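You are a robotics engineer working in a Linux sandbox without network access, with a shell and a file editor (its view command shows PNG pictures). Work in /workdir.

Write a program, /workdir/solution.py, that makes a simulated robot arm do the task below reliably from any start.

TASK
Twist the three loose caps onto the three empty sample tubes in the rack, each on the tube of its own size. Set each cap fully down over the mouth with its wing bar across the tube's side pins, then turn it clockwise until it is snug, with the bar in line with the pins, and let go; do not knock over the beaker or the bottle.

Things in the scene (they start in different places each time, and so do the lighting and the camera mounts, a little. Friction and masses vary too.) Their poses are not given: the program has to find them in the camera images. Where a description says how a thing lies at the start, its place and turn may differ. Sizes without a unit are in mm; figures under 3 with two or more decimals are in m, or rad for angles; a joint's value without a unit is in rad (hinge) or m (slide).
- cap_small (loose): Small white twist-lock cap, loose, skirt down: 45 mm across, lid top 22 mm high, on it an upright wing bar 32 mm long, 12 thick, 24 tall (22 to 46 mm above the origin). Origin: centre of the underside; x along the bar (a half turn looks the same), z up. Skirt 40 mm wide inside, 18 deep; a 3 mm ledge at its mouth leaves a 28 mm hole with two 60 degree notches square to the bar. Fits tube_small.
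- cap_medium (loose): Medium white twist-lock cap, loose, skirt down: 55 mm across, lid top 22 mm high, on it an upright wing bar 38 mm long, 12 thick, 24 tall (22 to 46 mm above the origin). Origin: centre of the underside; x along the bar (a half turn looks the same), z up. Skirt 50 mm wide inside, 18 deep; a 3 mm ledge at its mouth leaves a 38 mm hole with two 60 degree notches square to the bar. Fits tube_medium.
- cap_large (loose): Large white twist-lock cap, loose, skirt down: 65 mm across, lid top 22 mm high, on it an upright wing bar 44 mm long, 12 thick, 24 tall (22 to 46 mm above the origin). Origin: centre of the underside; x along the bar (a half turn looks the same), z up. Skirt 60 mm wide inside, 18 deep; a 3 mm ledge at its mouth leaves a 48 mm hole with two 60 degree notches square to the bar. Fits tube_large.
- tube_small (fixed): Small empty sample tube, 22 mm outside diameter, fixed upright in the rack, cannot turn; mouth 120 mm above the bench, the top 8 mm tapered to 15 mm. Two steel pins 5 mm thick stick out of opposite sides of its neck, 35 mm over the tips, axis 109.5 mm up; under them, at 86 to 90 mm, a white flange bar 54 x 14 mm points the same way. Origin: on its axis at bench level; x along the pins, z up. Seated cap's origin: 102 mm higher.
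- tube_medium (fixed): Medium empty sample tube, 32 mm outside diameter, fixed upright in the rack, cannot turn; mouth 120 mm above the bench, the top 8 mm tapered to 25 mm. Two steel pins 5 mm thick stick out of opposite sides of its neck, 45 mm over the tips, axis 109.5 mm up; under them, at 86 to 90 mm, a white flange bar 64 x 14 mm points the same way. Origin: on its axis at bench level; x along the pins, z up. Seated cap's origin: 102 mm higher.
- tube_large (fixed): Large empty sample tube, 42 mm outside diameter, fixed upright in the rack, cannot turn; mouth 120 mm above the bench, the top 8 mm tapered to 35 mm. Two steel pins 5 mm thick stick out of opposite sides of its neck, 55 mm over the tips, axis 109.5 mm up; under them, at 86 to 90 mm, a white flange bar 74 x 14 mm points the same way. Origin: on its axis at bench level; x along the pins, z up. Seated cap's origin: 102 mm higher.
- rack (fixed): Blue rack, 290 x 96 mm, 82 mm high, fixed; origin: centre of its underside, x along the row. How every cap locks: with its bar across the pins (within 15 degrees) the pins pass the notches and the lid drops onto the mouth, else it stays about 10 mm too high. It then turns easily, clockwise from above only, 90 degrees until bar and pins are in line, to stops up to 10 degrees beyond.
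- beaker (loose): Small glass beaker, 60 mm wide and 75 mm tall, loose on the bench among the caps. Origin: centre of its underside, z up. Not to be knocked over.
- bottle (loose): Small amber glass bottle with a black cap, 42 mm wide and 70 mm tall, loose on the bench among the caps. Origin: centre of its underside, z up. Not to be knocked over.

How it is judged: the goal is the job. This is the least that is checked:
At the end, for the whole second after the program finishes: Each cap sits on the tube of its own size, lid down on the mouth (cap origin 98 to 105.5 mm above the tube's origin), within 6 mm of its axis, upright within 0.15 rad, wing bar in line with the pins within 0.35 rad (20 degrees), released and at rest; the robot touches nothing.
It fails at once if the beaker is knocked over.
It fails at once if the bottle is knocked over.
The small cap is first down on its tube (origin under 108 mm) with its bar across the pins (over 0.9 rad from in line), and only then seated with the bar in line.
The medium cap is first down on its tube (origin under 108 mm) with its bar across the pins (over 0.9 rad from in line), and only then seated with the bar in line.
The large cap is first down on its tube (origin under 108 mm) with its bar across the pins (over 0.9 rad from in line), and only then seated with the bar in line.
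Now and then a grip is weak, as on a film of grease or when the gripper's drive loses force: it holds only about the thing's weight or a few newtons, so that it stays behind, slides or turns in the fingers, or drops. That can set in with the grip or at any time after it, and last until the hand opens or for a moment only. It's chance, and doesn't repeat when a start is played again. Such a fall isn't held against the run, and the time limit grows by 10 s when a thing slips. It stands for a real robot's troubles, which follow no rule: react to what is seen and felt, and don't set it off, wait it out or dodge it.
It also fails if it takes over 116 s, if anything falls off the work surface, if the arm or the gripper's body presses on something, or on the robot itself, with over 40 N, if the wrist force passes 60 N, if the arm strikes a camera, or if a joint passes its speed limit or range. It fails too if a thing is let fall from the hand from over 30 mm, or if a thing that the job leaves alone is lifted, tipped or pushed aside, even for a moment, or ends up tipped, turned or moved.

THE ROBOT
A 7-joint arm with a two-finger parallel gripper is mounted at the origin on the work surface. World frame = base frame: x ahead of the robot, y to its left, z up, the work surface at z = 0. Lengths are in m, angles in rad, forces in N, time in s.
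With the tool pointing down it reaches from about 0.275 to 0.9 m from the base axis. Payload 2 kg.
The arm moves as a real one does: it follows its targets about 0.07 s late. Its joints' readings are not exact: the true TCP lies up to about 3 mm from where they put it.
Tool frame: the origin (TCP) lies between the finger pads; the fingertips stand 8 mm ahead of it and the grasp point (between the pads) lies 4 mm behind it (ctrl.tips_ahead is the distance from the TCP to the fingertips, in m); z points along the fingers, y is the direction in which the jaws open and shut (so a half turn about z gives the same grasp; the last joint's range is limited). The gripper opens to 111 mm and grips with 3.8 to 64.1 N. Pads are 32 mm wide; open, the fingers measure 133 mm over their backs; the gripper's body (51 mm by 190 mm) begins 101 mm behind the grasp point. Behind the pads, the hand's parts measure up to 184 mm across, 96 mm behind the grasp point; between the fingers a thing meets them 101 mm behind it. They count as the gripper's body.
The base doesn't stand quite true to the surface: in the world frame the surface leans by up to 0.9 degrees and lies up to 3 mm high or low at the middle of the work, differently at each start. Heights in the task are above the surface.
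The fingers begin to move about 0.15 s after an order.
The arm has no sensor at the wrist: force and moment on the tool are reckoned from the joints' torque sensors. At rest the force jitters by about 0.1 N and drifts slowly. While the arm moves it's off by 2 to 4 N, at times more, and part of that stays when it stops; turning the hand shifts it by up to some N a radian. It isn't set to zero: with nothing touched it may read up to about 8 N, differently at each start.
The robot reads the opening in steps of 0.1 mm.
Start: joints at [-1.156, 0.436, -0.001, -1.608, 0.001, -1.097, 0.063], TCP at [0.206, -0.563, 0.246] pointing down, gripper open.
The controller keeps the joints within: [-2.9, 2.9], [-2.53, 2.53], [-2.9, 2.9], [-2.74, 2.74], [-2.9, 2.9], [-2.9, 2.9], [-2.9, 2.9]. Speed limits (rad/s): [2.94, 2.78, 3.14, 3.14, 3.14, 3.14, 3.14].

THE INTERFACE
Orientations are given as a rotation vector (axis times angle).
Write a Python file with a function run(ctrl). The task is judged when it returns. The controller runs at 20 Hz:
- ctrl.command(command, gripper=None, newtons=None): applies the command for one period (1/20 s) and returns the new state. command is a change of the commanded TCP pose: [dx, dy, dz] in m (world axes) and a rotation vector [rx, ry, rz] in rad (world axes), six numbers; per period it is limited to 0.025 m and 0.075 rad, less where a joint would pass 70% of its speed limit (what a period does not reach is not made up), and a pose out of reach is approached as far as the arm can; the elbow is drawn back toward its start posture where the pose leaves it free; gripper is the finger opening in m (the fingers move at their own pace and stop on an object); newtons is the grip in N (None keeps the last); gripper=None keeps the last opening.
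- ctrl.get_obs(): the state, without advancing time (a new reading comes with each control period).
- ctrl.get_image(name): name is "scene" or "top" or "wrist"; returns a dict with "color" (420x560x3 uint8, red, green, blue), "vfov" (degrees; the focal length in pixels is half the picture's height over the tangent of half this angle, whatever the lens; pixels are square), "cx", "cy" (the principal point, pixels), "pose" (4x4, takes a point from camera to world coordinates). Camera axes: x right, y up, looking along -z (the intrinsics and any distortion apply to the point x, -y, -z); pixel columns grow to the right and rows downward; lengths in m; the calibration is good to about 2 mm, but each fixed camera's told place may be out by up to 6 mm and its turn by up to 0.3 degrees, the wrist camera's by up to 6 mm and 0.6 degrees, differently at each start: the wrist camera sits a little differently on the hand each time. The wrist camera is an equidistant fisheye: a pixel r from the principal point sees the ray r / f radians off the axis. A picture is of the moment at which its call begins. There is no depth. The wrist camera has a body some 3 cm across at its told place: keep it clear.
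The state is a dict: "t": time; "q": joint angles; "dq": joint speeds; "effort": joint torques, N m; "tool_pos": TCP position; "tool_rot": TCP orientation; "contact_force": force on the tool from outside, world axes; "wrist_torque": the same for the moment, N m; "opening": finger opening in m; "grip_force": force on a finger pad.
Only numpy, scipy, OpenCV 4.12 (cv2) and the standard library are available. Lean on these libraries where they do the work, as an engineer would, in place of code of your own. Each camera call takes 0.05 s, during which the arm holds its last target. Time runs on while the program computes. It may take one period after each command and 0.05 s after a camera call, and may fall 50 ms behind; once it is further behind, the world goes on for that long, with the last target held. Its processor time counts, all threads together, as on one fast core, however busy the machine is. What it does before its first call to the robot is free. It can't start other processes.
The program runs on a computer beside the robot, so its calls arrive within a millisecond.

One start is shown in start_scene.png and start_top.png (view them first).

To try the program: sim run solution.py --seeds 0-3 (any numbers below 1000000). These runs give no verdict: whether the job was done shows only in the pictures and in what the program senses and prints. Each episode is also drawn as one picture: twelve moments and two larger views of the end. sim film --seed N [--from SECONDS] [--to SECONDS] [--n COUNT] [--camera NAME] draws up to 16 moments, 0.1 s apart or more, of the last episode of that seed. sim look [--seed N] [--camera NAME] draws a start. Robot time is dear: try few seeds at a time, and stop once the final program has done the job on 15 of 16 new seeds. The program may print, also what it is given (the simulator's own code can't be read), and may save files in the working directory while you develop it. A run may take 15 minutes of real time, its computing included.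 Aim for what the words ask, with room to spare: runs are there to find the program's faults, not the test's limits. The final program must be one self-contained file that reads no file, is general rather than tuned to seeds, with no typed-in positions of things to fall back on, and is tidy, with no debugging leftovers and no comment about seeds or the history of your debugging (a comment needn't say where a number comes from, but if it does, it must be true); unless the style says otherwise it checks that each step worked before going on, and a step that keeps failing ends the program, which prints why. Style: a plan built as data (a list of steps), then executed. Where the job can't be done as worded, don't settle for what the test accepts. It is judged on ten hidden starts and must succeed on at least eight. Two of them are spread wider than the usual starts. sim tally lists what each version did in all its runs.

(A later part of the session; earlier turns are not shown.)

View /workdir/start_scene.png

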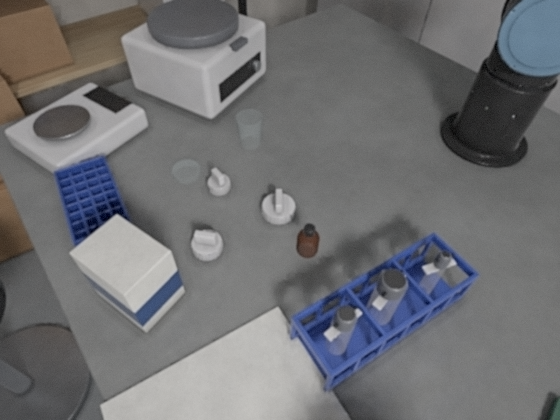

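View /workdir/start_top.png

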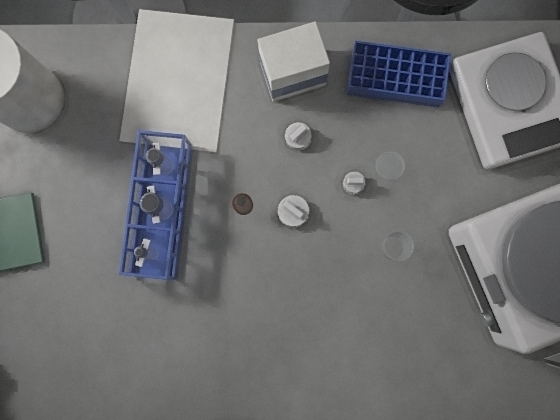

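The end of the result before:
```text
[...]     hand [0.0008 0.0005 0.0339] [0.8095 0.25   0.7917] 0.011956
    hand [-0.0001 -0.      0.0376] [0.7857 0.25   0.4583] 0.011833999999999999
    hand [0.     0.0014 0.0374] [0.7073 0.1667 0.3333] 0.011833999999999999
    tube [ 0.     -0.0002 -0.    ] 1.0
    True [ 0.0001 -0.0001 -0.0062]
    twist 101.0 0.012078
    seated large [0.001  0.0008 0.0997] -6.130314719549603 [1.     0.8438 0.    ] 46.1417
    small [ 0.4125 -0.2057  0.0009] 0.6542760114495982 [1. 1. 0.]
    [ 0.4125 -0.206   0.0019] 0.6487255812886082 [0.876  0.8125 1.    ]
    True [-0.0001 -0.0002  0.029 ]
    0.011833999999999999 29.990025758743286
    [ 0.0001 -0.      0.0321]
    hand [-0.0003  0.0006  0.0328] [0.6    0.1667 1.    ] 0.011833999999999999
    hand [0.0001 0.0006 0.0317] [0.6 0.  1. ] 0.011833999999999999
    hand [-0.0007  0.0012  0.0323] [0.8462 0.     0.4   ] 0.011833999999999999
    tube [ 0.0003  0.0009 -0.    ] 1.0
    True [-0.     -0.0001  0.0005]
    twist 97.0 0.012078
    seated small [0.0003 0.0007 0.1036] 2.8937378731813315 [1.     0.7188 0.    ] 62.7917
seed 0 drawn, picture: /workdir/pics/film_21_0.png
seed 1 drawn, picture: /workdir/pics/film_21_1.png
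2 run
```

```bash
cd /workdir; cat > tr.py <<'E'
import pickle,sys,numpy as np
from scipy.spatial.transform import Rotation as Ro
np.set_printoptions(precision=1,suppress=True,linewidth=170,floatmode='fixed')
TR,IM=pickle.load(open(sys.argv[1],'rb'))[:2]; t0,t1=map(float,sys.argv[2:4]); k=int(sys.argv[4]) if len(sys.argv)>4 else 1
for tg,p,y,s in TR[::k]:
    if t0<=s['t']<=t1:
        e=(Ro.from_rotvec(s['tool_rot'])*Ro.from_euler('xz',(np.pi,y)).inv()).as_rotvec()
        print(f"{s['t']:.2f} {tg[:7]:7s} z{s['tool_pos'][2]*1e3:.1f} y{np.degrees(y):.0f}",(s['tool_pos']-p)*1e3,np.degrees(e),'F',s['contact_force'],f"Mz{s['wrist_torque'][2]:.2f} o{s['opening']*1e3:.1f} g{s['grip_force']:.0f}")
E
python3 tr.py data/r_0.pk 13 26.5
```

View /workdir/pics/film_21_0.png

```text
13.03 find    z100.1 y-81 [ 0.7  0.3 -0.2] [-0.0  0.1  0.1] F [ 3.8  2.6 -4.9] Mz0.15 o28.1 g0
13.07 find    z100.3 y-81 [0.7 0.1 0.0] [-0.0  0.0  0.1] F [ 4.0  2.8 -4.9] Mz0.16 o28.1 g0
13.12 find    z100.6 y-81 [ 0.6 -0.1  0.3] [-0.0 -0.0  0.0] F [ 3.7  2.8 -4.7] Mz0.16 o28.1 g0
13.18 find    z100.8 y-81 [ 0.4 -0.4  0.5] [-0.0 -0.0  0.0] F [ 3.7  2.9 -4.8] Mz0.17 o28.1 g0
13.22 find    z100.9 y-81 [ 0.2 -0.5  0.7] [-0.0 -0.0 -0.0] F [ 3.7  2.6 -4.8] Mz0.16 o28.1 g0
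13.28 find    z100.9 y-81 [ 0.2 -0.6  0.7] [-0.1 -0.0 -0.0] F [ 3.7  2.6 -5.0] Mz0.15 o28.1 g0
13.32 find    z100.8 y-81 [ 0.1 -0.6  0.6] [-0.1 -0.0 -0.0] F [ 3.5  2.6 -4.9] Mz0.14 o28.1 g0
13.38 find    z100.7 y-81 [ 0.1 -0.5  0.5] [-0.0 -0.0 -0.0] F [ 3.6  2.7 -4.9] Mz0.16 o28.1 g0
13.47 down    z100.6 y-81 [ 0.2 -0.4  2.0] [-0.0 -0.0 -0.0] F [ 3.2  2.9 -4.5] Mz0.15 o28.1 g0
13.53 down    z99.9 y-81 [ 0.5 -0.8  5.9] [-0.1 -0.1  0.0] F [ 2.9  3.1 -3.6] Mz0.18 o28.1 g0
13.57 down    z97.4 y-81 [ 1.3 -1.1 10.2] [-0.2 -0.2  0.1] F [ 3.4  2.3 -3.3] Mz0.14 o28.1 g0
13.62 down    z92.2 y-81 [ 2.0 -1.3 13.2] [-0.3 -0.3  0.1] F [ 4.0  1.8 -3.7] Mz0.12 o28.1 g0
13.68 down    z84.4 y-81 [ 2.0 -1.2 14.3] [-0.3 -0.3  0.2] F [ 3.4  2.2 -4.1] Mz0.13 o28.1 g0
13.72 down    z75.0 y-81 [ 1.7 -0.8 13.9] [-0.2 -0.3  0.2] F [ 4.1  2.9 -5.2] Mz0.17 o28.1 g0
13.78 down    z65.1 y-81 [ 1.1 -0.6 12.3] [-0.2 -0.2  0.1] F [ 3.9  3.0 -5.0] Mz0.17 o28.1 g0
13.82 down    z55.7 y-82 [ 0.3 -0.4  9.6] [-0.1 -0.0  0.1] F [ 3.2  3.0 -5.7] Mz0.18 o28.1 g0
13.88 down    z47.5 y-82 [-0.5 -0.2  6.0] [-0.0  0.1  0.1] F [ 2.9  4.1 -5.1] Mz0.22 o28.1 g0
13.93 down    z41.4 y-82 [-1.2 -0.0  1.6] [0.0 0.2 0.0] F [ 2.4  3.0 -5.8] Mz0.16 o28.1 g0
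13.97 down    z38.1 y-82 [-1.6  0.3 -1.7] [ 0.1  0.3 -0.1] F [ 1.6  3.6 -5.4] Mz0.18 o28.1 g0
14.03 down    z37.5 y-82 [-1.6  0.2 -2.3] [ 0.1  0.3 -0.1] F [ 2.1  3.7 -4.9] Mz0.18 o28.1 g0
14.07 down    z38.3 y-82 [-1.1 -0.3 -1.4] [ 0.1  0.2 -0.1] F [ 2.1  3.6 -4.9] Mz0.18 o28.1 g0
14.12 down    z39.6 y-82 [-0.3 -0.7 -0.2] [-0.0  0.1 -0.0] F [ 2.2  3.7 -4.8] Mz0.19 o28.1 g0
14.18 down    z40.6 y-82 [ 0.5 -0.8  0.8] [-0.1 -0.1 -0.0] F [ 2.2  3.6 -4.6] Mz0.19 o28.1 g0
14.22 down    z41.1 y-82 [ 0.9 -0.7  1.4] [-0.1 -0.1  0.0] F [ 2.1  3.7 -4.7] Mz0.19 o28.1 g0
14.28 down    z41.3 y-82 [ 1.1 -0.5  1.5] [-0.1 -0.1  0.0] F [ 2.1  3.5 -4.8] Mz0.18 o28.1 g0
14.32 down    z41.1 y-82 [ 1.0 -0.4  1.3] [-0.1 -0.1  0.0] F [ 2.1  3.5 -4.9] Mz0.18 o28.1 g0
14.38 down    z40.8 y-82 [ 0.7 -0.3  1.0] [-0.1 -0.1  0.0] F [ 2.1  3.4 -4.7] Mz0.18 o28.1 g0
14.43 down    z40.5 y-82 [ 0.5 -0.3  0.7] [-0.1 -0.0  0.0] F [ 2.2  3.1 -4.9] Mz0.16 o28.1 g0
14.47 touch   z40.2 y-82 [ 0.3 -0.4  1.5] [-0.1 -0.0  0.0] F [ 2.3  3.1 -4.6] Mz0.15 o28.1 g0
14.53 touch   z39.7 y-82 [ 0.4 -0.5  2.0] [-0.1 -0.0  0.0] F [ 2.2  3.1 -4.5] Mz0.16 o28.1 g0
14.57 touch   z39.2 y-82 [ 0.6 -0.6  2.4] [-0.1 -0.1  0.0] F [ 2.2  2.9 -4.5] Mz0.16 o28.1 g0
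14.62 touch   z38.4 y-82 [ 0.7 -0.7  2.6] [-0.1 -0.1  0.0] F [ 2.3  2.7 -4.8] Mz0.15 o28.1 g0
14.68 touch   z37.4 y-82 [ 0.7 -0.7  2.6] [-0.1 -0.1  0.0] F [ 2.6  3.2 -5.0] Mz0.18 o28.1 g0
14.72 touch   z36.2 y-82 [ 0.6 -0.6  2.4] [-0.1 -0.1 -0.0] F [ 2.3  3.0 -5.0] Mz0.17 o28.1 g0
14.78 touch   z34.9 y-82 [ 0.4 -0.6  2.2] [-0.1 -0.1 -0.0] F [ 2.8  3.2 -5.0] Mz0.17 o28.1 g0
14.82 touch   z33.7 y-82 [ 0.3 -0.6  1.9] [-0.1 -0.0 -0.0] F [ 2.8  3.0 -4.8] Mz0.15 o28.1 g0
14.88 touch   z32.5 y-82 [ 0.2 -0.5  1.7] [-0.1 -0.0 -0.0] F [ 3.0  2.6 -4.9] Mz0.14 o28.1 g0
14.93 touch   z31.4 y-82 [ 0.1 -0.5  1.6] [-0.1 -0.0 -0.0] F [ 3.1  2.6 -5.1] Mz0.14 o28.1 g0
14.97 touch   z30.8 y-82 [ 0.1 -0.5  2.0] [-0.0  0.0  0.0] F [ 0.6  9.2 41.7] Mz0.16 o28.1 g23
15.03 touch   z30.8 y-82 [ 0.1 -0.5  2.0] [ 0.0  0.0 -0.0] F [ 0.2 11.6 49.3] Mz0.20 o28.1 g27
15.07 touch   z30.8 y-82 [ 0.1 -0.5  2.0] [ 0.0  0.1 -0.0] F [-1.3 11.4 42.6] Mz0.21 o28.1 g24
15.12 touch   z30.8 y-82 [ 0.1 -0.5  2.0] [ 0.0  0.1 -0.0] F [-0.7  9.9 38.6] Mz0.20 o28.1 g22
15.18 touch   z30.8 y-82 [ 0.1 -0.5  2.0] [ 0.0  0.1 -0.0] F [-0.9  9.7 38.3] Mz0.19 o28.1 g21
15.22 touch   z30.8 y-82 [ 0.1 -0.5  1.3] [ 0.0  0.1 -0.0] F [-0.5  9.3 35.3] Mz0.19 o28.1 g20
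15.28 touch   z30.9 y-82 [ 0.1 -0.5 -0.4] [ 0.0  0.1 -0.0] F [ 1.1  6.6 16.9] Mz0.20 o28.1 g11
15.32 touch   z31.2 y-82 [ 0.1 -0.5 -1.9] [-0.0  0.1 -0.0] F [ 3.0  2.9 -5.0] Mz0.16 o28.1 g0
15.38 touch   z31.8 y-82 [ 0.0 -0.5 -2.0] [-0.0  0.0 -0.0] F [ 3.0  2.4 -5.5] Mz0.13 o28.1 g0
15.43 touch   z32.7 y-82 [-0.0 -0.5 -1.1] [-0.1  0.0  0.0] F [ 2.9  2.6 -5.4] Mz0.15 o28.1 g0
15.47 touch   z33.4 y-82 [ 0.1 -0.6 -0.4] [-0.1  0.0  0.0] F [ 2.5  2.6 -5.6] Mz0.14 o28.1 g0
15.53 touch   z33.7 y-82 [ 0.2 -0.6 -0.1] [-0.1  0.0  0.0] F [ 2.5  2.4 -5.7] Mz0.14 o28.1 g0
15.57 touch   z33.7 y-82 [ 0.1 -0.5 -0.1] [-0.1  0.0  0.0] F [ 2.6  2.3 -5.6] Mz0.13 o28.1 g0
15.62 touch   z33.7 y-82 [-0.0 -0.4 -0.1] [-0.0  0.0  0.0] F [ 2.9  2.6 -5.8] Mz0.14 o28.1 g0
15.68 touch   z33.6 y-82 [-0.1 -0.3 -0.2] [-0.0  0.0 -0.0] F [ 3.1  2.5 -5.8] Mz0.14 o28.1 g0
15.72 grip    z33.6 y-82 [-0.3 -0.3 -0.2] [-0.0  0.1 -0.0] F [ 3.1  2.6 -5.7] Mz0.15 o28.1 g0
15.78 grip    z33.7 y-82 [-0.3 -0.2 -0.1] [-0.0  0.1 -0.0] F [ 3.1  2.6 -6.0] Mz0.15 o28.1 g0
15.82 grip    z33.8 y-82 [-0.3 -0.2 -0.0] [ 0.0  0.1 -0.0] F [ 2.9  2.6 -5.9] Mz0.14 o28.1 g0
15.88 grip    z33.9 y-82 [-0.2 -0.2  0.1] [-0.0  0.1 -0.0] F [ 2.9  2.7 -5.7] Mz0.15 o21.7 g0
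15.93 grip    z34.0 y-82 [-0.1 -0.3  0.2] [-0.0  0.0 -0.0] F [ 3.1  3.0 -4.4] Mz0.18 o11.8 g31
15.97 grip    z34.0 y-82 [-0.1 -0.3  0.2] [-0.0  0.0 -0.0] F [ 2.9  3.1 -6.3] Mz0.17 o11.8 g30
16.02 grip    z34.1 y-82 [-0.0 -0.3  0.2] [-0.0  0.0 -0.0] F [ 3.0  2.9 -6.4] Mz0.16 o11.8 g30
16.07 grip    z34.1 y-82 [-0.0 -0.3  0.2] [-0.0  0.0 -0.0] F [ 2.9  3.0 -6.4] Mz0.17 o11.8 g30
16.12 grip    z34.1 y-82 [-0.0 -0.3  0.2] [-0.0  0.0 -0.0] F [ 3.0  3.0 -6.5] Mz0.17 o11.8 g30
16.18 grip    z34.1 y-82 [ 0.0 -0.4  0.2] [-0.0  0.0 -0.0] F [ 2.9  3.0 -6.4] Mz0.16 o11.8 g30
16.23 grip    z34.1 y-82 [ 0.0 -0.4  0.3] [-0.0  0.0 -0.0] F [ 3.0  3.0 -6.5] Mz0.17 o11.8 g30
16.27 grip    z34.1 y-82 [ 0.0 -0.4  0.3] [-0.0  0.0 -0.0] F [ 2.9  3.0 -6.4] Mz0.16 o11.8 g30
16.32 grip    z34.1 y-82 [ 0.1 -0.4  0.3] [-0.0  0.0 -0.0] F [ 2.8  3.0 -6.3] Mz0.16 o11.8 g30
16.38 grip    z34.1 y-82 [ 0.1 -0.4  0.3] [-0.0  0.0 -0.0] F [ 2.7  2.9 -6.5] Mz0.16 o11.8 g30
16.48 lift    z34.2 y-82 [ 0.1 -0.4 -1.3] [-0.0 -0.0 -0.0] F [ 2.9  3.4 -6.7] Mz0.16 o11.8 g30
16.52 lift    z34.9 y-82 [-0.0 -0.5 -5.2] [-0.1  0.0 -0.0] F [ 3.5  2.6 -7.5] Mz0.15 o11.8 g30
16.57 lift    z37.4 y-82 [ -1.2   0.3 -10.1] [ 0.1  0.2 -0.0] F [ 3.1  2.8 -8.2] Mz0.16 o11.8 g30
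16.62 lift    z42.9 y-82 [ -2.2   1.2 -14.2] [ 0.2  0.3 -0.0] F [ 2.2  3.7 -8.6] Mz0.17 o11.8 g30
16.68 lift    z51.6 y-82 [ -2.4   1.3 -16.8] [ 0.3  0.4 -0.0] F [ 2.7  3.3 -8.1] Mz0.15 o11.8 g30
16.73 lift    z63.0 y-82 [ -2.1   1.0 -18.3] [ 0.2  0.3 -0.0] F [ 2.9  3.3 -8.1] Mz0.16 o11.8 g30
16.77 lift    z76.1 y-82 [ -1.6   0.6 -19.0] [ 0.2  0.2 -0.0] F [ 3.4  2.8 -7.9] Mz0.16 o11.8 g30
16.82 lift    z90.5 y-82 [ -1.2   0.3 -19.1] [ 0.1  0.2 -0.0] F [ 3.9  2.9 -6.9] Mz0.17 o11.8 g30
16.88 lift    z105.5 y-82 [ -0.8   0.1 -18.7] [ 0.1  0.1 -0.0] F [ 4.1  2.3 -5.8] Mz0.14 o11.8 g30
16.93 lift    z120.7 y-82 [ -0.5   0.0 -17.9] [ 0.0  0.0 -0.0] F [ 4.0  1.9 -6.7] Mz0.12 o11.8 g30
16.98 lift    z135.8 y-82 [ -0.2  -0.0 -16.7] [-0.0 -0.1  0.0] F [ 2.8  2.2 -6.2] Mz0.12 o11.8 g30
17.02 lift    z150.3 y-82 [  0.1  -0.1 -15.0] [-0.1 -0.1  0.0] F [ 3.0  2.9 -4.7] Mz0.16 o11.8 g30
17.07 lift    z163.8 y-82 [  0.3  -0.2 -12.9] [-0.1 -0.2  0.0] F [ 3.8  3.7 -4.3] Mz0.21 o12.0 g17
17.12 lift    z176.0 y-82 [  0.5  -0.3 -10.3] [-0.1 -0.2  0.0] F [ 3.0  2.8 -4.5] Mz0.15 o12.0 g5
17.18 lift    z186.5 y-82 [ 0.7 -0.4 -7.2] [-0.2 -0.3  0.0] F [ 3.0  3.0 -5.2] Mz0.16 o12.0 g4
17.23 lift    z194.8 y-82 [ 0.8 -0.7 -3.6] [-0.2 -0.3  0.0] F [ 3.1  2.5 -5.1] Mz0.14 o11.8 g30
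17.27 lift    z200.5 y-82 [ 0.7 -1.0  0.5] [-0.2 -0.4 -0.0] F [ 3.5  2.1 -5.0] Mz0.13 o11.8 g30
17.38 carry   z203.0 y-81 [ 0.5 -1.3  3.0] [-0.2 -0.3 -0.1] F [ 2.7  2.3 -6.7] Mz0.13 o11.8 g30
17.43 carry   z202.1 y-81 [-0.2 -2.0  2.1] [-0.2 -0.2 -0.5] F [ 3.0  1.5 -6.4] Mz0.10 o11.8 g30
17.48 carry   z200.8 y-80 [-1.2 -2.9  0.8] [-0.1 -0.1 -0.8] F [ 2.5  0.8 -6.7] Mz0.07 o11.8 g30
17.52 carry   z199.8 y-79 [-2.2 -3.7 -0.2] [-0.0  0.1 -1.2] F [ 2.3  1.0 -7.1] Mz0.05 o11.8 g30
17.57 carry   z199.0 y-78 [-3.2 -4.6 -1.0] [ 0.0  0.2 -1.5] F [ 1.9  1.2 -7.7] Mz0.08 o11.8 g30
17.62 carry   z198.4 y-77 [-4.1 -5.4 -1.5] [ 0.1  0.2 -1.8] F [ 1.2  1.6 -7.9] Mz0.09 o11.8 g30
17.68 carry   z198.3 y-75 [-4.6 -6.2 -1.5] [ 0.1  0.2 -2.1] F [ 1.0  1.6 -7.3] Mz0.09 o11.8 g30
17.73 carry   z198.6 y-73 [-4.7 -6.9 -1.3] [ 0.0  0.2 -2.4] F [ 1.2  3.0 -6.8] Mz0.16 o11.8 g30
17.77 carry   z198.9 y-71 [-4.9 -7.5 -0.9] [ 0.0  0.2 -2.6] F [ 0.9  3.4 -6.3] Mz0.17 o11.8 g30
17.82 carry   z199.1 y-68 [-5.2 -8.1 -0.6] [ 0.0  0.1 -2.9] F [ 0.9  3.5 -5.6] Mz0.18 o11.8 g30
17.88 carry   z199.3 y-66 [-5.5 -8.6 -0.4] [ 0.0  0.1 -3.1] F [ 1.0  3.2 -6.8] Mz0.15 o11.8 g30
17.93 carry   z199.3 y-63 [-5.8 -9.1 -0.4] [ 0.0  0.1 -3.3] F [ 1.3  2.7 -5.9] Mz0.12 o11.8 g30
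17.98 carry   z199.2 y-60 [-6.1 -9.6 -0.3] [ 0.0  0.1 -3.5] F [ 0.4  2.3 -5.1] Mz0.10 o11.8 g30
18.02 carry   z199.2 y-57 [ -6.4 -10.1  -0.3] [ 0.0  0.1 -3.7] F [ 1.3  2.6 -5.3] Mz0.11 o11.8 g30
18.07 carry   z199.1 y-54 [ -6.7 -10.6  -0.3] [ 0.0  0.1 -3.9] F [ 0.3  3.7 -5.5] Mz0.17 o11.8 g30
18.12 carry   z199.1 y-51 [ -6.9 -11.0  -0.3] [ 0.0  0.1 -4.1] F [-0.2  3.3 -6.0] Mz0.15 o11.8 g30
18.18 carry   z199.0 y-47 [ -7.1 -11.3  -0.3] [ 0.0  0.1 -4.2] F [-0.9  3.0 -6.8] Mz0.15 o11.8 g30
18.23 carry   z199.0 y-44 [ -7.2 -11.7  -0.2] [-0.0  0.1 -4.4] F [-2.4  1.7 -6.3] Mz0.13 o11.8 g30
18.27 carry   z199.0 y-40 [ -7.2 -12.1  -0.2] [-0.0  0.0 -4.5] F [-1.5  2.3 -6.3] Mz0.12 o11.8 g30
18.32 carry   z198.8 y-36 [ -7.3 -12.3  -0.3] [-0.0 -0.0 -4.6] F [-2.0  0.9 -5.7] Mz0.09 o11.8 g30
18.38 carry   z198.5 y-32 [ -7.8 -12.4  -0.5] [-0.0  0.0 -4.7] F [-3.0  2.2 -5.4] Mz0.17 o11.8 g30
18.43 carry   z198.5 y-29 [ -8.3 -12.5  -0.5] [ 0.0  0.0 -4.7] F [-3.9  1.9 -5.4] Mz0.16 o11.8 g30
18.48 carry   z198.8 y-25 [ -8.5 -12.6  -0.1] [-0.0  0.0 -4.8] F [-3.0  2.2 -5.4] Mz0.17 o11.8 g30
18.52 carry   z199.1 y-21 [ -8.5 -12.8   0.3] [-0.0 -0.0 -4.9] F [-4.0  1.3 -4.7] Mz0.18 o11.8 g30
18.57 carry   z199.2 y-17 [ -8.4 -12.9   0.5] [-0.0 -0.1 -4.9] F [-4.3  1.3 -5.0] Mz0.18 o11.8 g30
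18.62 carry   z199.2 y-13 [ -8.4 -12.9   0.6] [-0.0 -0.1 -4.9] F [-5.9  2.2 -7.0] Mz0.28 o11.8 g30
18.68 carry   z199.2 y-9 [ -8.4 -12.9   0.6] [-0.0 -0.1 -4.9] F [-5.3  1.4 -6.0] Mz0.25 o11.8 g30
18.73 carry   z199.0 y-5 [ -8.4 -12.9   0.6] [-0.0 -0.1 -4.9] F [-6.8  0.2 -6.6] Mz0.29 o11.8 g30
18.77 carry   z198.9 y-1 [ -8.4 -12.8   0.5] [-0.0 -0.1 -4.9] F [-5.7  0.4 -6.3] Mz0.26 o11.8 g30
18.82 carry   z198.8 y3 [ -8.3 -12.7   0.5] [-0.0 -0.1 -4.9] F [-6.8 -0.0 -6.1] Mz0.30 o11.8 g30
18.88 carry   z198.7 y7 [ -8.2 -12.6   0.5] [ 0.0 -0.1 -4.8] F [-5.9 -1.8 -6.1] Mz0.24 o11.8 g30
18.93 carry   z198.6 y11 [ -8.1 -12.4   0.5] [ 0.0 -0.1 -4.8] F [-5.7 -2.0 -5.6] Mz0.25 o11.8 g30
18.98 carry   z198.5 y15 [ -8.0 -12.2   0.5] [ 0.0 -0.1 -4.7] F [-7.6 -2.5 -6.1] Mz0.33 o11.8 g30
19.02 carry   z198.4 y18 [ -7.9 -11.9   0.5] [ 0.0 -0.1 -4.6] F [-6.5 -2.7 -5.8] Mz0.30 o11.8 g30
19.07 carry   z198.4 y22 [ -7.7 -11.6   0.4] [ 0.0 -0.1 -4.5] F [-7.0 -3.5 -6.0] Mz0.34 o11.8 g30
19.12 carry   z198.3 y26 [ -7.5 -11.3   0.4] [ 0.0 -0.1 -4.4] F [-7.5 -2.9 -5.4] Mz0.37 o11.8 g30
19.18 carry   z198.2 y29 [ -7.3 -10.9   0.4] [ 0.0 -0.1 -4.2] F [-8.3 -2.4 -6.1] Mz0.40 o11.8 g30
19.23 carry   z198.1 y32 [ -7.1 -10.5   0.3] [ 0.0 -0.1 -4.1] F [-7.0 -3.3 -5.6] Mz0.35 o11.8 g30
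19.27 carry   z198.0 y36 [ -6.8 -10.1   0.3] [ 0.0 -0.1 -3.9] F [-7.2 -4.4 -6.3] Mz0.37 o11.8 g30
19.32 carry   z197.9 y39 [-6.5 -9.6  0.3] [ 0.0 -0.1 -3.8] F [-8.2 -5.4 -6.3] Mz0.46 o11.8 g30
19.38 carry   z197.8 y42 [-6.2 -9.1  0.2] [ 0.1 -0.0 -3.6] F [-8.3 -5.8 -7.3] Mz0.48 o11.8 g30
19.43 carry   z197.7 y44 [-5.9 -8.5  0.2] [ 0.1 -0.0 -3.4] F [-7.1 -5.7 -6.1] Mz0.43 o11.8 g30
19.48 carry   z197.6 y47 [-5.5 -7.9  0.1] [ 0.1 -0.0 -3.2] F [-6.9 -5.6 -5.5] Mz0.43 o11.8 g30
19.52 carry   z197.5 y49 [-5.2 -7.3  0.1] [ 0.1 -0.0 -2.9] F [-6.6 -6.2 -5.7] Mz0.43 o11.8 g30
19.57 carry   z197.4 y51 [-4.8 -6.6  0.0] [ 0.1 -0.0 -2.7] F [-5.7 -5.8 -5.0] Mz0.39 o11.8 g30
19.62 carry   z197.3 y53 [-4.4 -5.9 -0.0] [ 0.1 -0.0 -2.4] F [-6.3 -6.1 -5.2] Mz0.43 o11.8 g30
19.68 carry   z197.2 y55 [-3.9 -5.2 -0.1] [ 0.1 -0.0 -2.1] F [-7.2 -6.5 -5.0] Mz0.47 o11.8 g30
19.73 carry   z197.1 y56 [-3.5 -4.4 -0.1] [ 0.1 -0.0 -1.9] F [-6.6 -7.2 -4.8] Mz0.48 o11.8 g30
19.77 carry   z197.0 y58 [-3.0 -3.6 -0.2] [ 0.1 -0.0 -1.6] F [-6.6 -7.4 -5.3] Mz0.49 o11.8 g30
19.82 carry   z197.0 y59 [-2.5 -2.7 -0.2] [ 0.1 -0.0 -1.2] F [-6.7 -8.6 -5.9] Mz0.51 o11.8 g30
19.88 carry   z196.9 y59 [-1.9 -1.2 -0.3] [ 0.1 -0.0 -0.9] F [-7.1 -7.5 -6.2] Mz0.51 o11.8 g30
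19.93 carry   z196.9 y60 [-1.2 -0.0 -0.2] [ 0.1 -0.0 -0.5] F [-6.3 -7.6 -5.4] Mz0.50 o11.8 g30
19.98 carry   z197.0 y60 [-0.5  0.5 -0.1] [ 0.1 -0.0 -0.1] F [-6.5 -7.9 -5.3] Mz0.51 o11.8 g30
20.02 carry   z197.1 y60 [-0.0  0.7 -0.0] [ 0.0 -0.0  0.1] F [-6.4 -7.6 -5.3] Mz0.49 o11.8 g30
20.07 carry   z197.2 y60 [-0.0  0.2  0.1] [ 0.0 -0.0  0.1] F [-6.4 -7.4 -5.4] Mz0.47 o11.8 g30
20.12 carry   z197.4 y60 [-0.1 -0.5  0.2] [ 0.0 -0.0  0.1] F [-6.7 -7.5 -5.3] Mz0.46 o11.8 g30
20.18 carry   z197.6 y60 [-0.2 -0.9  0.4] [-0.0 -0.0  0.0] F [-6.3 -7.5 -5.2] Mz0.46 o11.8 g30
20.23 carry   z197.8 y60 [-0.2 -1.1  0.6] [-0.0 -0.0 -0.0] F [-6.6 -7.5 -5.5] Mz0.47 o11.8 g30
20.27 carry   z197.8 y60 [-0.1 -0.9  0.7] [-0.0 -0.0 -0.0] F [-6.5 -7.6 -5.6] Mz0.46 o11.8 g30
20.38 over    z197.7 y60 [-0.8 -1.9  1.1] [-0.0 -0.0 -0.0] F [-6.7 -8.2 -5.5] Mz0.48 o11.8 g30
20.43 over    z197.5 y60 [-2.3 -4.6  2.3] [-0.0 -0.0 -0.0] F [-6.7 -8.6 -5.6] Mz0.46 o11.8 g30
20.48 over    z196.9 y60 [-3.5 -7.8  3.9] [-0.0 -0.1 -0.1] F [-6.2 -9.0 -5.2] Mz0.44 o11.8 g30
20.52 over    z195.6 y60 [ -4.2 -10.2   5.2] [-0.0 -0.1 -0.2] F [-6.0 -9.8 -5.0] Mz0.46 o11.8 g30
20.57 over    z193.1 y60 [ -4.5 -10.8   5.6] [ 0.0 -0.1 -0.2] F [-6.2 -8.9 -4.9] Mz0.48 o11.8 g30
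20.62 over    z189.7 y60 [-4.5 -9.8  5.0] [ 0.1 -0.1 -0.2] F [-5.8 -8.3 -5.9] Mz0.46 o11.8 g30
20.68 over    z185.8 y60 [-4.2 -7.8  3.7] [ 0.1 -0.0 -0.0] F [-5.7 -8.1 -6.1] Mz0.49 o11.8 g30
20.73 over    z181.9 y60 [-3.7 -5.2  2.0] [0.1 0.1 0.1] F [-5.6 -7.0 -5.8] Mz0.45 o11.8 g30
20.77 over    z178.6 y60 [-2.8 -2.2  0.2] [0.1 0.1 0.2] F [-6.0 -6.7 -5.5] Mz0.48 o11.8 g30
20.82 over    z176.2 y60 [-1.4  1.0 -1.7] [0.1 0.2 0.3] F [-6.2 -7.0 -5.4] Mz0.51 o11.8 g30
20.88 over    z175.0 y60 [-0.3  2.8 -1.8] [0.1 0.2 0.4] F [-6.1 -7.4 -5.5] Mz0.52 o11.8 g30
20.93 over    z174.6 y60 [-0.3  2.5  0.3] [0.0 0.2 0.3] F [-7.3 -7.6 -5.8] Mz0.51 o11.8 g30
20.98 over    z174.4 y60 [0.2 1.2 3.0] [0.0 0.0 0.1] F [-7.0 -7.7 -5.1] Mz0.51 o11.8 g30
21.02 over    z173.5 y60 [ 1.0 -0.4  4.6] [ 0.0 -0.2  0.0] F [-6.6 -7.6 -4.6] Mz0.47 o11.8 g30
21.07 over    z171.8 y60 [ 1.2 -1.5  3.9] [-0.0 -0.2 -0.1] F [-6.4 -8.0 -5.1] Mz0.47 o11.8 g30
21.12 over    z169.9 y60 [ 0.7 -2.1  2.0] [-0.0 -0.1 -0.1] F [-6.8 -8.0 -5.5] Mz0.49 o11.8 g30
21.18 over    z168.6 y60 [ 0.1 -2.1  0.7] [-0.0 -0.0 -0.1] F [-6.7 -7.9 -4.9] Mz0.48 o11.8 g30
21.23 over    z167.9 y60 [-0.5 -1.8 -0.0] [-0.0  0.0 -0.1] F [-6.5 -7.8 -4.8] Mz0.47 o11.8 g30
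21.27 over    z167.7 y60 [-0.7 -1.5 -0.2] [-0.0  0.1 -0.1] F [-6.6 -7.6 -4.7] Mz0.48 o11.8 g30
21.32 over    z167.9 y60 [-0.5 -1.2  0.1] [ 0.0  0.0 -0.0] F [-6.7 -7.6 -4.8] Mz0.48 o11.8 g30
21.38 over    z168.2 y60 [-0.2 -0.9  0.4] [ 0.0 -0.0 -0.0] F [-6.6 -7.7 -4.3] Mz0.48 o11.8 g30
21.43 over    z168.5 y60 [-0.0 -0.7  0.6] [ 0.0 -0.0 -0.0] F [-6.4 -7.5 -4.7] Mz0.46 o11.8 g30
21.48 over    z168.5 y60 [ 0.0 -0.6  0.6] [ 0.0 -0.0 -0.0] F [-6.6 -7.4 -4.7] Mz0.46 o11.8 g30
21.52 over    z168.5 y60 [ 0.1 -0.6  0.6] [ 0.0 -0.0 -0.0] F [-6.6 -7.3 -4.9] Mz0.47 o11.8 g30
21.57 over    z168.4 y60 [ 0.0 -0.5  0.5] [ 0.0 -0.0 -0.0] F [-6.5 -7.4 -4.9] Mz0.46 o11.8 g30
21.62 over    z168.3 y60 [ 0.0 -0.5  0.4] [ 0.0 -0.0 -0.0] F [-6.6 -7.6 -5.0] Mz0.47 o11.8 g30
21.68 over    z168.2 y60 [ 0.0 -0.5  0.3] [ 0.0 -0.0 -0.0] F [-6.5 -7.5 -5.2] Mz0.47 o11.8 g30
21.73 seat    z168.2 y60 [ 0.1 -0.5  1.3] [ 0.0 -0.0 -0.0] F [-6.5 -7.5 -4.7] Mz0.47 o11.8 g30
21.77 seat    z167.7 y60 [ 0.2 -0.4  1.9] [ 0.0 -0.1 -0.0] F [-6.3 -7.2 -4.7] Mz0.46 o11.8 g30
21.82 seat    z166.9 y60 [ 0.3 -0.4  2.0] [ 0.0 -0.1 -0.0] F [-6.2 -7.2 -4.7] Mz0.45 o11.8 g30
21.88 seat    z165.8 y60 [ 0.4 -0.4  1.9] [ 0.0 -0.1 -0.0] F [-6.5 -7.6 -4.7] Mz0.47 o11.8 g30
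21.93 seat    z164.6 y60 [ 0.4 -0.4  1.8] [ 0.0 -0.1 -0.0] F [-6.4 -7.4 -4.3] Mz0.46 o11.8 g30
21.98 seat    z163.5 y60 [ 0.5 -0.4  1.6] [ 0.0 -0.1 -0.0] F [-6.7 -7.3 -4.6] Mz0.47 o11.8 g30
22.02 seat    z162.5 y60 [ 0.5 -0.3  1.6] [ 0.0 -0.1 -0.0] F [-6.6 -7.3 -4.6] Mz0.48 o11.8 g30
22.07 seat    z161.5 y60 [ 0.6 -0.3  1.6] [ 0.1 -0.1 -0.0] F [-6.7 -7.3 -4.5] Mz0.47 o11.8 g30
22.12 seat    z160.6 y60 [ 0.7 -0.3  1.7] [ 0.1 -0.1 -0.0] F [-6.5 -7.4 -4.7] Mz0.46 o11.8 g30
22.18 seat    z159.6 y60 [ 0.6 -0.3  1.7] [ 0.1 -0.1 -0.0] F [-6.6 -7.6 -4.7] Mz0.47 o11.8 g30
22.23 seat    z158.6 y60 [ 0.5 -0.4  1.7] [ 0.0 -0.1 -0.0] F [-6.5 -7.2 -5.1] Mz0.45 o11.8 g30
22.27 seat    z157.5 y60 [ 0.4 -0.4  1.7] [ 0.0 -0.1 -0.0] F [-6.8 -7.3 -5.1] Mz0.47 o11.8 g30
22.32 seat    z156.5 y60 [ 0.3 -0.4  1.6] [ 0.0 -0.0 -0.0] F [-6.4 -7.3 -5.1] Mz0.45 o11.8 g30
22.38 seat    z155.5 y60 [ 0.3 -0.4  1.6] [ 0.0 -0.0 -0.0] F [-6.4 -6.9 -4.8] Mz0.45 o11.8 g30
22.43 seat    z154.5 y60 [ 0.2 -0.4  1.6] [ 0.0 -0.0 -0.0] F [-6.1 -6.9 -4.9] Mz0.44 o11.8 g30
22.48 seat    z153.4 y60 [ 0.2 -0.4  1.6] [ 0.0 -0.0 -0.0] F [-6.1 -7.1 -4.9] Mz0.45 o11.8 g30
22.52 seat    z152.4 y60 [ 0.2 -0.4  1.5] [ 0.0 -0.0 -0.0] F [-6.1 -7.1 -5.0] Mz0.45 o11.8 g30
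22.57 seat    z151.4 y60 [ 0.2 -0.4  1.5] [ 0.0 -0.0 -0.0] F [-6.2 -7.3 -5.0] Mz0.44 o11.8 g30
22.62 seat    z150.4 y60 [ 0.1 -0.4  1.5] [ 0.0 -0.0 -0.0] F [-6.2 -7.5 -5.3] Mz0.46 o11.8 g30
22.68 seat    z149.4 y60 [ 0.1 -0.4  1.5] [ 0.0 -0.0 -0.0] F [-6.3 -7.8 -5.5] Mz0.47 o11.8 g30
22.73 seat    z148.4 y60 [ 0.1 -0.4  1.5] [ 0.0 -0.0  0.0] F [-6.1 -7.8 -5.8] Mz0.47 o11.8 g30
22.77 seat    z147.4 y60 [ 0.1 -0.4  1.5] [ 0.0 -0.0 -0.0] F [-5.9 -7.6 -5.6] Mz0.44 o11.8 g30
22.82 seat    z146.4 y60 [ 0.1 -0.4  1.5] [ 0.0 -0.0 -0.0] F [-5.9 -6.9 -5.5] Mz0.44 o11.8 g30
22.88 seat    z145.6 y60 [ 0.1 -0.5  1.7] [ 0.0 -0.0  0.0] F [-8.6 -7.0  7.8] Mz0.47 o11.8 g30
22.93 seat    z145.5 y60 [ 0.2 -0.5  1.6] [ 0.0 -0.0  0.0] F [-10.9  -6.4  16.7] Mz0.49 o11.8 g30
22.98 seat    z145.5 y60 [ 0.1 -0.5  1.6] [ 0.0 -0.0  0.0] F [-8.8 -6.7  9.3] Mz0.48 o11.8 g30
23.02 seat    z145.5 y60 [ 0.1 -0.5  1.7] [ 0.0 -0.1  0.0] F [-8.4 -7.0  7.8] Mz0.47 o11.8 g30
23.07 twist   z145.6 y60 [ 0.1 -0.5  1.4] [ 0.0 -0.1  0.0] F [-8.0 -7.1  7.0] Mz0.48 o11.8 g30
23.12 twist   z145.6 y60 [ 0.1 -0.5  0.7] [ 0.0 -0.1  0.0] F [-7.7 -7.2  4.0] Mz0.48 o11.8 g30
23.18 twist   z145.6 y60 [ 0.1 -0.4  0.1] [ 0.0 -0.1  0.0] F [-6.9 -7.3 -0.8] Mz0.45 o11.8 g30
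23.23 twist   z145.7 y60 [ 0.1 -0.4 -0.1] [ 0.0 -0.1  0.0] F [-6.1 -7.1 -4.5] Mz0.44 o11.8 g30
23.27 twist   z145.8 y60 [-0.1 -0.4 -0.1] [ 0.1 -0.1  0.0] F [-6.2 -7.1 -5.5] Mz0.45 o11.8 g30
23.32 twist   z145.8 y60 [-0.3 -0.5 -0.1] [ 0.0 -0.0  0.0] F [-6.1 -7.1 -5.2] Mz0.44 o11.8 g30
23.38 twist   z145.7 y60 [-0.2 -0.5 -0.1] [ 0.0 -0.0  0.0] F [-6.3 -7.0 -4.8] Mz0.46 o11.8 g30
23.43 twist   z145.7 y60 [-0.2 -0.5 -0.1] [ 0.0 -0.0  0.0] F [-6.2 -7.1 -4.6] Mz0.45 o11.8 g30
23.48 twist   z145.8 y58 [-0.2 -0.4 -0.1] [ 0.1 -0.0  2.1] F [-6.1 -7.1 -5.3] Mz0.46 o11.8 g30
23.52 twist   z145.9 y55 [-0.1 -0.4  0.0] [ 0.1 -0.0  2.8] F [-6.2 -6.9 -5.4] Mz0.46 o11.8 g30
23.57 twist   z146.0 y53 [ 0.1 -0.8  0.2] [ 0.1 -0.0  3.0] F [-6.0 -7.7 -5.8] Mz0.46 o11.8 g30
23.62 twist   z146.1 y50 [ 0.2 -1.3  0.2] [ 0.1 -0.0  3.0] F [-6.6 -7.9 -6.3] Mz0.48 o11.8 g30
23.68 twist   z146.0 y48 [ 0.1 -1.3  0.1] [ 0.0 -0.0  3.1] F [-7.5 -7.7 -5.4] Mz0.50 o11.8 g30
23.73 twist   z145.8 y45 [ 0.0 -1.0  0.0] [ 0.0 -0.0  3.1] F [-7.3 -7.4 -5.5] Mz0.48 o11.8 g30
23.77 twist   z145.8 y43 [-0.1 -0.6 -0.1] [ 0.0 -0.0  3.1] F [-7.3 -6.6 -5.7] Mz0.47 o11.8 g30
23.82 twist   z145.7 y40 [-0.1 -0.4 -0.1] [ 0.0 -0.0  3.1] F [-6.9 -6.0 -5.8] Mz0.44 o11.8 g30
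23.88 twist   z145.7 y38 [-0.1 -0.4 -0.1] [ 0.0 -0.0  3.1] F [-7.2 -5.9 -5.6] Mz0.43 o11.8 g30
23.93 twist   z145.7 y35 [-0.1 -0.4 -0.1] [ 0.0 -0.0  3.1] F [-7.1 -5.3 -6.3] Mz0.41 o11.8 g30
23.98 twist   z145.7 y33 [-0.1 -0.4 -0.1] [ 0.0 -0.0  3.1] F [-7.8 -4.8 -6.8] Mz0.43 o11.8 g30
24.02 twist   z145.7 y30 [-0.1 -0.4 -0.1] [ 0.0 -0.0  3.1] F [-6.9 -4.4 -6.8] Mz0.37 o11.8 g30
24.07 twist   z145.7 y28 [-0.1 -0.5 -0.1] [ 0.0 -0.0  3.1] F [-6.6 -4.4 -7.6] Mz0.36 o11.8 g30
24.12 twist   z145.7 y25 [-0.1 -0.5 -0.1] [ 0.0 -0.0  3.1] F [-6.6 -4.0 -6.6] Mz0.34 o11.8 g30
24.18 twist   z145.7 y23 [-0.1 -0.5 -0.1] [ 0.0 -0.0  3.1] F [-6.7 -3.9 -6.0] Mz0.34 o11.8 g30
24.23 twist   z145.7 y20 [-0.1 -0.4 -0.1] [ 0.0 -0.0  3.1] F [-5.9 -3.8 -5.6] Mz0.31 o11.8 g30
24.27 twist   z145.7 y18 [-0.1 -0.4 -0.1] [ 0.0 -0.0  3.1] F [-6.1 -3.4 -5.9] Mz0.31 o11.8 g30
24.32 twist   z145.7 y15 [-0.1 -0.5 -0.1] [ 0.0 -0.0  3.1] F [-6.6 -3.6 -5.0] Mz0.32 o11.8 g30
24.38 twist   z145.7 y13 [-0.1 -0.4 -0.1] [ 0.0 -0.0  3.1] F [-6.1 -3.2 -4.9] Mz0.29 o11.8 g30
24.43 twist   z145.7 y10 [-0.1 -0.4 -0.1] [ 0.0 -0.0  3.1] F [-6.7 -2.9 -4.8] Mz0.31 o11.8 g30
24.48 twist   z145.7 y8 [-0.1 -0.4 -0.1] [-0.0 -0.0  3.1] F [-7.3 -2.1 -5.4] Mz0.34 o11.8 g30
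24.52 twist   z145.7 y5 [-0.1 -0.4 -0.1] [-0.0 -0.0  3.1] F [-7.4 -1.0 -5.5] Mz0.34 o11.8 g30
24.57 twist   z145.7 y3 [-0.1 -0.4 -0.1] [-0.0 -0.0  3.1] F [-6.4 -0.1 -5.4] Mz0.30 o11.8 g30
24.62 twist   z145.7 y0 [-0.1 -0.4 -0.1] [-0.0 -0.0  3.1] F [-6.3 -0.1 -5.3] Mz0.30 o11.8 g30
24.68 twist   z145.7 y-2 [-0.1 -0.4 -0.1] [-0.0 -0.0  3.1] F [-7.2  0.4 -5.2] Mz0.34 o11.8 g30
24.73 twist   z145.7 y-5 [-0.1 -0.4 -0.1] [-0.0 -0.0  3.1] F [-7.7  0.5 -5.1] Mz0.35 o11.8 g30
24.77 twist   z145.7 y-7 [-0.1 -0.4 -0.1] [-0.0 -0.0  3.1] F [-7.0  1.2 -5.5] Mz0.32 o11.8 g30
24.82 twist   z145.7 y-10 [-0.1 -0.5 -0.1] [-0.0 -0.0  3.1] F [-6.3  1.0 -6.0] Mz0.30 o11.8 g30
24.88 twist   z145.7 y-12 [-0.1 -0.4 -0.1] [-0.0 -0.0  3.1] F [-6.6  1.1 -5.7] Mz0.30 o11.8 g30
24.93 twist   z145.7 y-15 [-0.1 -0.4 -0.1] [-0.0 -0.0  3.1] F [-6.1  1.3 -5.7] Mz0.28 o11.8 g30
24.98 twist   z145.7 y-17 [-0.1 -0.4 -0.1] [-0.0 -0.0  3.1] F [-5.3  1.0 -5.9] Mz0.24 o11.8 g30
25.02 twist   z145.7 y-20 [-0.1 -0.4 -0.1] [-0.0 -0.0  3.1] F [-4.6  0.9 -6.2] Mz0.21 o11.8 g30
25.07 twist   z145.7 y-21 [-0.1 -0.5 -0.1] [-0.0 -0.0  1.9] F [-4.8  1.6 -6.2] Mz0.21 o11.8 g30
25.12 twist   z145.6 y-22 [-0.1 -0.6 -0.3] [-0.1 -0.0  1.4] F [-4.3  1.5 -6.2] Mz0.21 o11.8 g30
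25.18 twist   z145.4 y-23 [-0.2 -0.4 -0.4] [-0.1 -0.0  1.3] F [-4.4  2.0 -6.6] Mz0.21 o11.8 g30
25.23 twist   z145.4 y-24 [-0.2 -0.3 -0.4] [-0.1 -0.0  1.3] F [-4.5  1.8 -6.5] Mz0.23 o11.8 g30
25.27 twist   z145.4 y-25 [-0.3 -0.3 -0.4] [-0.1  0.0  1.3] F [-4.3  1.7 -6.2] Mz0.20 o11.8 g30
25.32 twist   z145.4 y-26 [-0.3 -0.2 -0.4] [-0.1  0.0  1.3] F [-4.5  2.5 -6.0] Mz0.23 o11.8 g30
25.38 twist   z145.5 y-27 [-0.3 -0.1 -0.4] [-0.0 -0.0  1.3] F [-3.8  2.0 -6.1] Mz0.19 o11.8 g30
25.43 twist   z145.5 y-28 [-0.2 -0.1 -0.3] [-0.0 -0.0  1.3] F [-3.4  2.3 -6.2] Mz0.19 o11.8 g30
25.48 twist   z145.6 y-29 [-0.2 -0.2 -0.3] [-0.0 -0.0  1.3] F [-3.6  2.3 -5.9] Mz0.19 o11.8 g30
25.52 twist   z145.6 y-30 [-0.1 -0.3 -0.2] [-0.0 -0.0  1.3] F [-3.7  2.5 -5.4] Mz0.21 o11.8 g30
25.57 twist   z145.7 y-31 [-0.1 -0.4 -0.1] [-0.0 -0.0  1.3] F [-3.4  2.1 -5.6] Mz0.19 o11.8 g30
25.62 twist   z145.8 y-32 [-0.1 -0.5 -0.1] [-0.0 -0.0  1.3] F [-3.3  2.2 -5.4] Mz0.19 o11.8 g30
25.68 twist   z145.8 y-33 [-0.1 -0.5 -0.0] [-0.0 -0.0  1.3] F [-3.0  2.4 -5.3] Mz0.18 o11.8 g30
25.73 twist   z145.8 y-34 [-0.1 -0.5 -0.1] [-0.0 -0.0  1.3] F [-3.3  2.4 -4.8] Mz0.19 o11.8 g30
25.77 twist   z145.7 y-35 [-0.1 -0.5 -0.1] [-0.0 -0.0  1.3] F [-3.1  2.7 -4.6] Mz0.19 o11.8 g30
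25.82 twist   z145.7 y-36 [-0.1 -0.4 -0.1] [-0.0 -0.0  1.3] F [-2.9  3.1 -4.8] Mz0.21 o11.8 g30
25.88 twist   z145.7 y-37 [-0.0 -0.2 -0.1] [-0.0 -0.0  1.3] F [-2.7  3.9 -4.9] Mz0.23 o11.8 g30
25.93 twist   z145.7 y-38 [ 0.1  0.1 -0.1] [ 0.0 -0.0  1.3] F [-2.2  3.5 -5.3] Mz0.34 o11.8 g30
25.98 twist   z145.7 y-39 [ 0.1  0.1 -0.1] [ 0.0 -0.0  1.4] F [-2.3  3.0 -4.5] Mz0.67 o11.8 g30
26.02 twist   z145.7 y-40 [ 0.1  0.1 -0.1] [-0.0 -0.0  1.5] F [-2.2  3.4 -4.2] Mz0.98 o12.0 g30
26.07 twist   z145.7 y-41 [ 0.1  0.1 -0.1] [-0.0 -0.0  1.6] F [-1.7  3.2 -4.4] Mz1.16 o12.2 g31
26.12 twist   z145.7 y-41 [ 0.1  0.1 -0.1] [-0.0 -0.0  0.7] F [-1.6  3.1 -4.5] Mz1.26 o12.3 g31
26.18 twist   z145.7 y-41 [ 0.1  0.1 -0.1] [-0.1 -0.0  0.4] F [-2.9  3.9 -1.6] Mz1.29 o12.4 g31
26.23 twist   z145.7 y-41 [ 0.1  0.1 -0.2] [-0.1  0.0  0.3] F [-3.8  3.3  0.9] Mz1.29 o12.4 g31
26.27 twist   z145.7 y-41 [ 0.2  0.2 -0.2] [-0.1  0.0  0.3] F [-3.5  2.4  0.0] Mz1.29 o12.4 g31
26.32 open    z145.7 y-41 [ 0.1  0.2 -0.2] [-0.1  0.0  0.2] F [-2.5  2.5 -2.0] Mz1.29 o12.4 g31
26.38 open    z145.7 y-41 [ 0.1  0.2 -0.2] [-0.1  0.0  0.2] F [-2.3  2.8 -2.8] Mz1.30 o12.4 g31
26.43 open    z145.7 y-41 [ 0.1  0.1 -0.2] [-0.0  0.0  0.1] F [-2.3  3.1 -3.9] Mz1.30 o12.4 g31
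26.48 open    z145.7 y-41 [-0.1 -0.1 -0.2] [ 0.0  0.0 -0.2] F [-2.3  2.6 -4.6] Mz0.15 o18.8 g0
```

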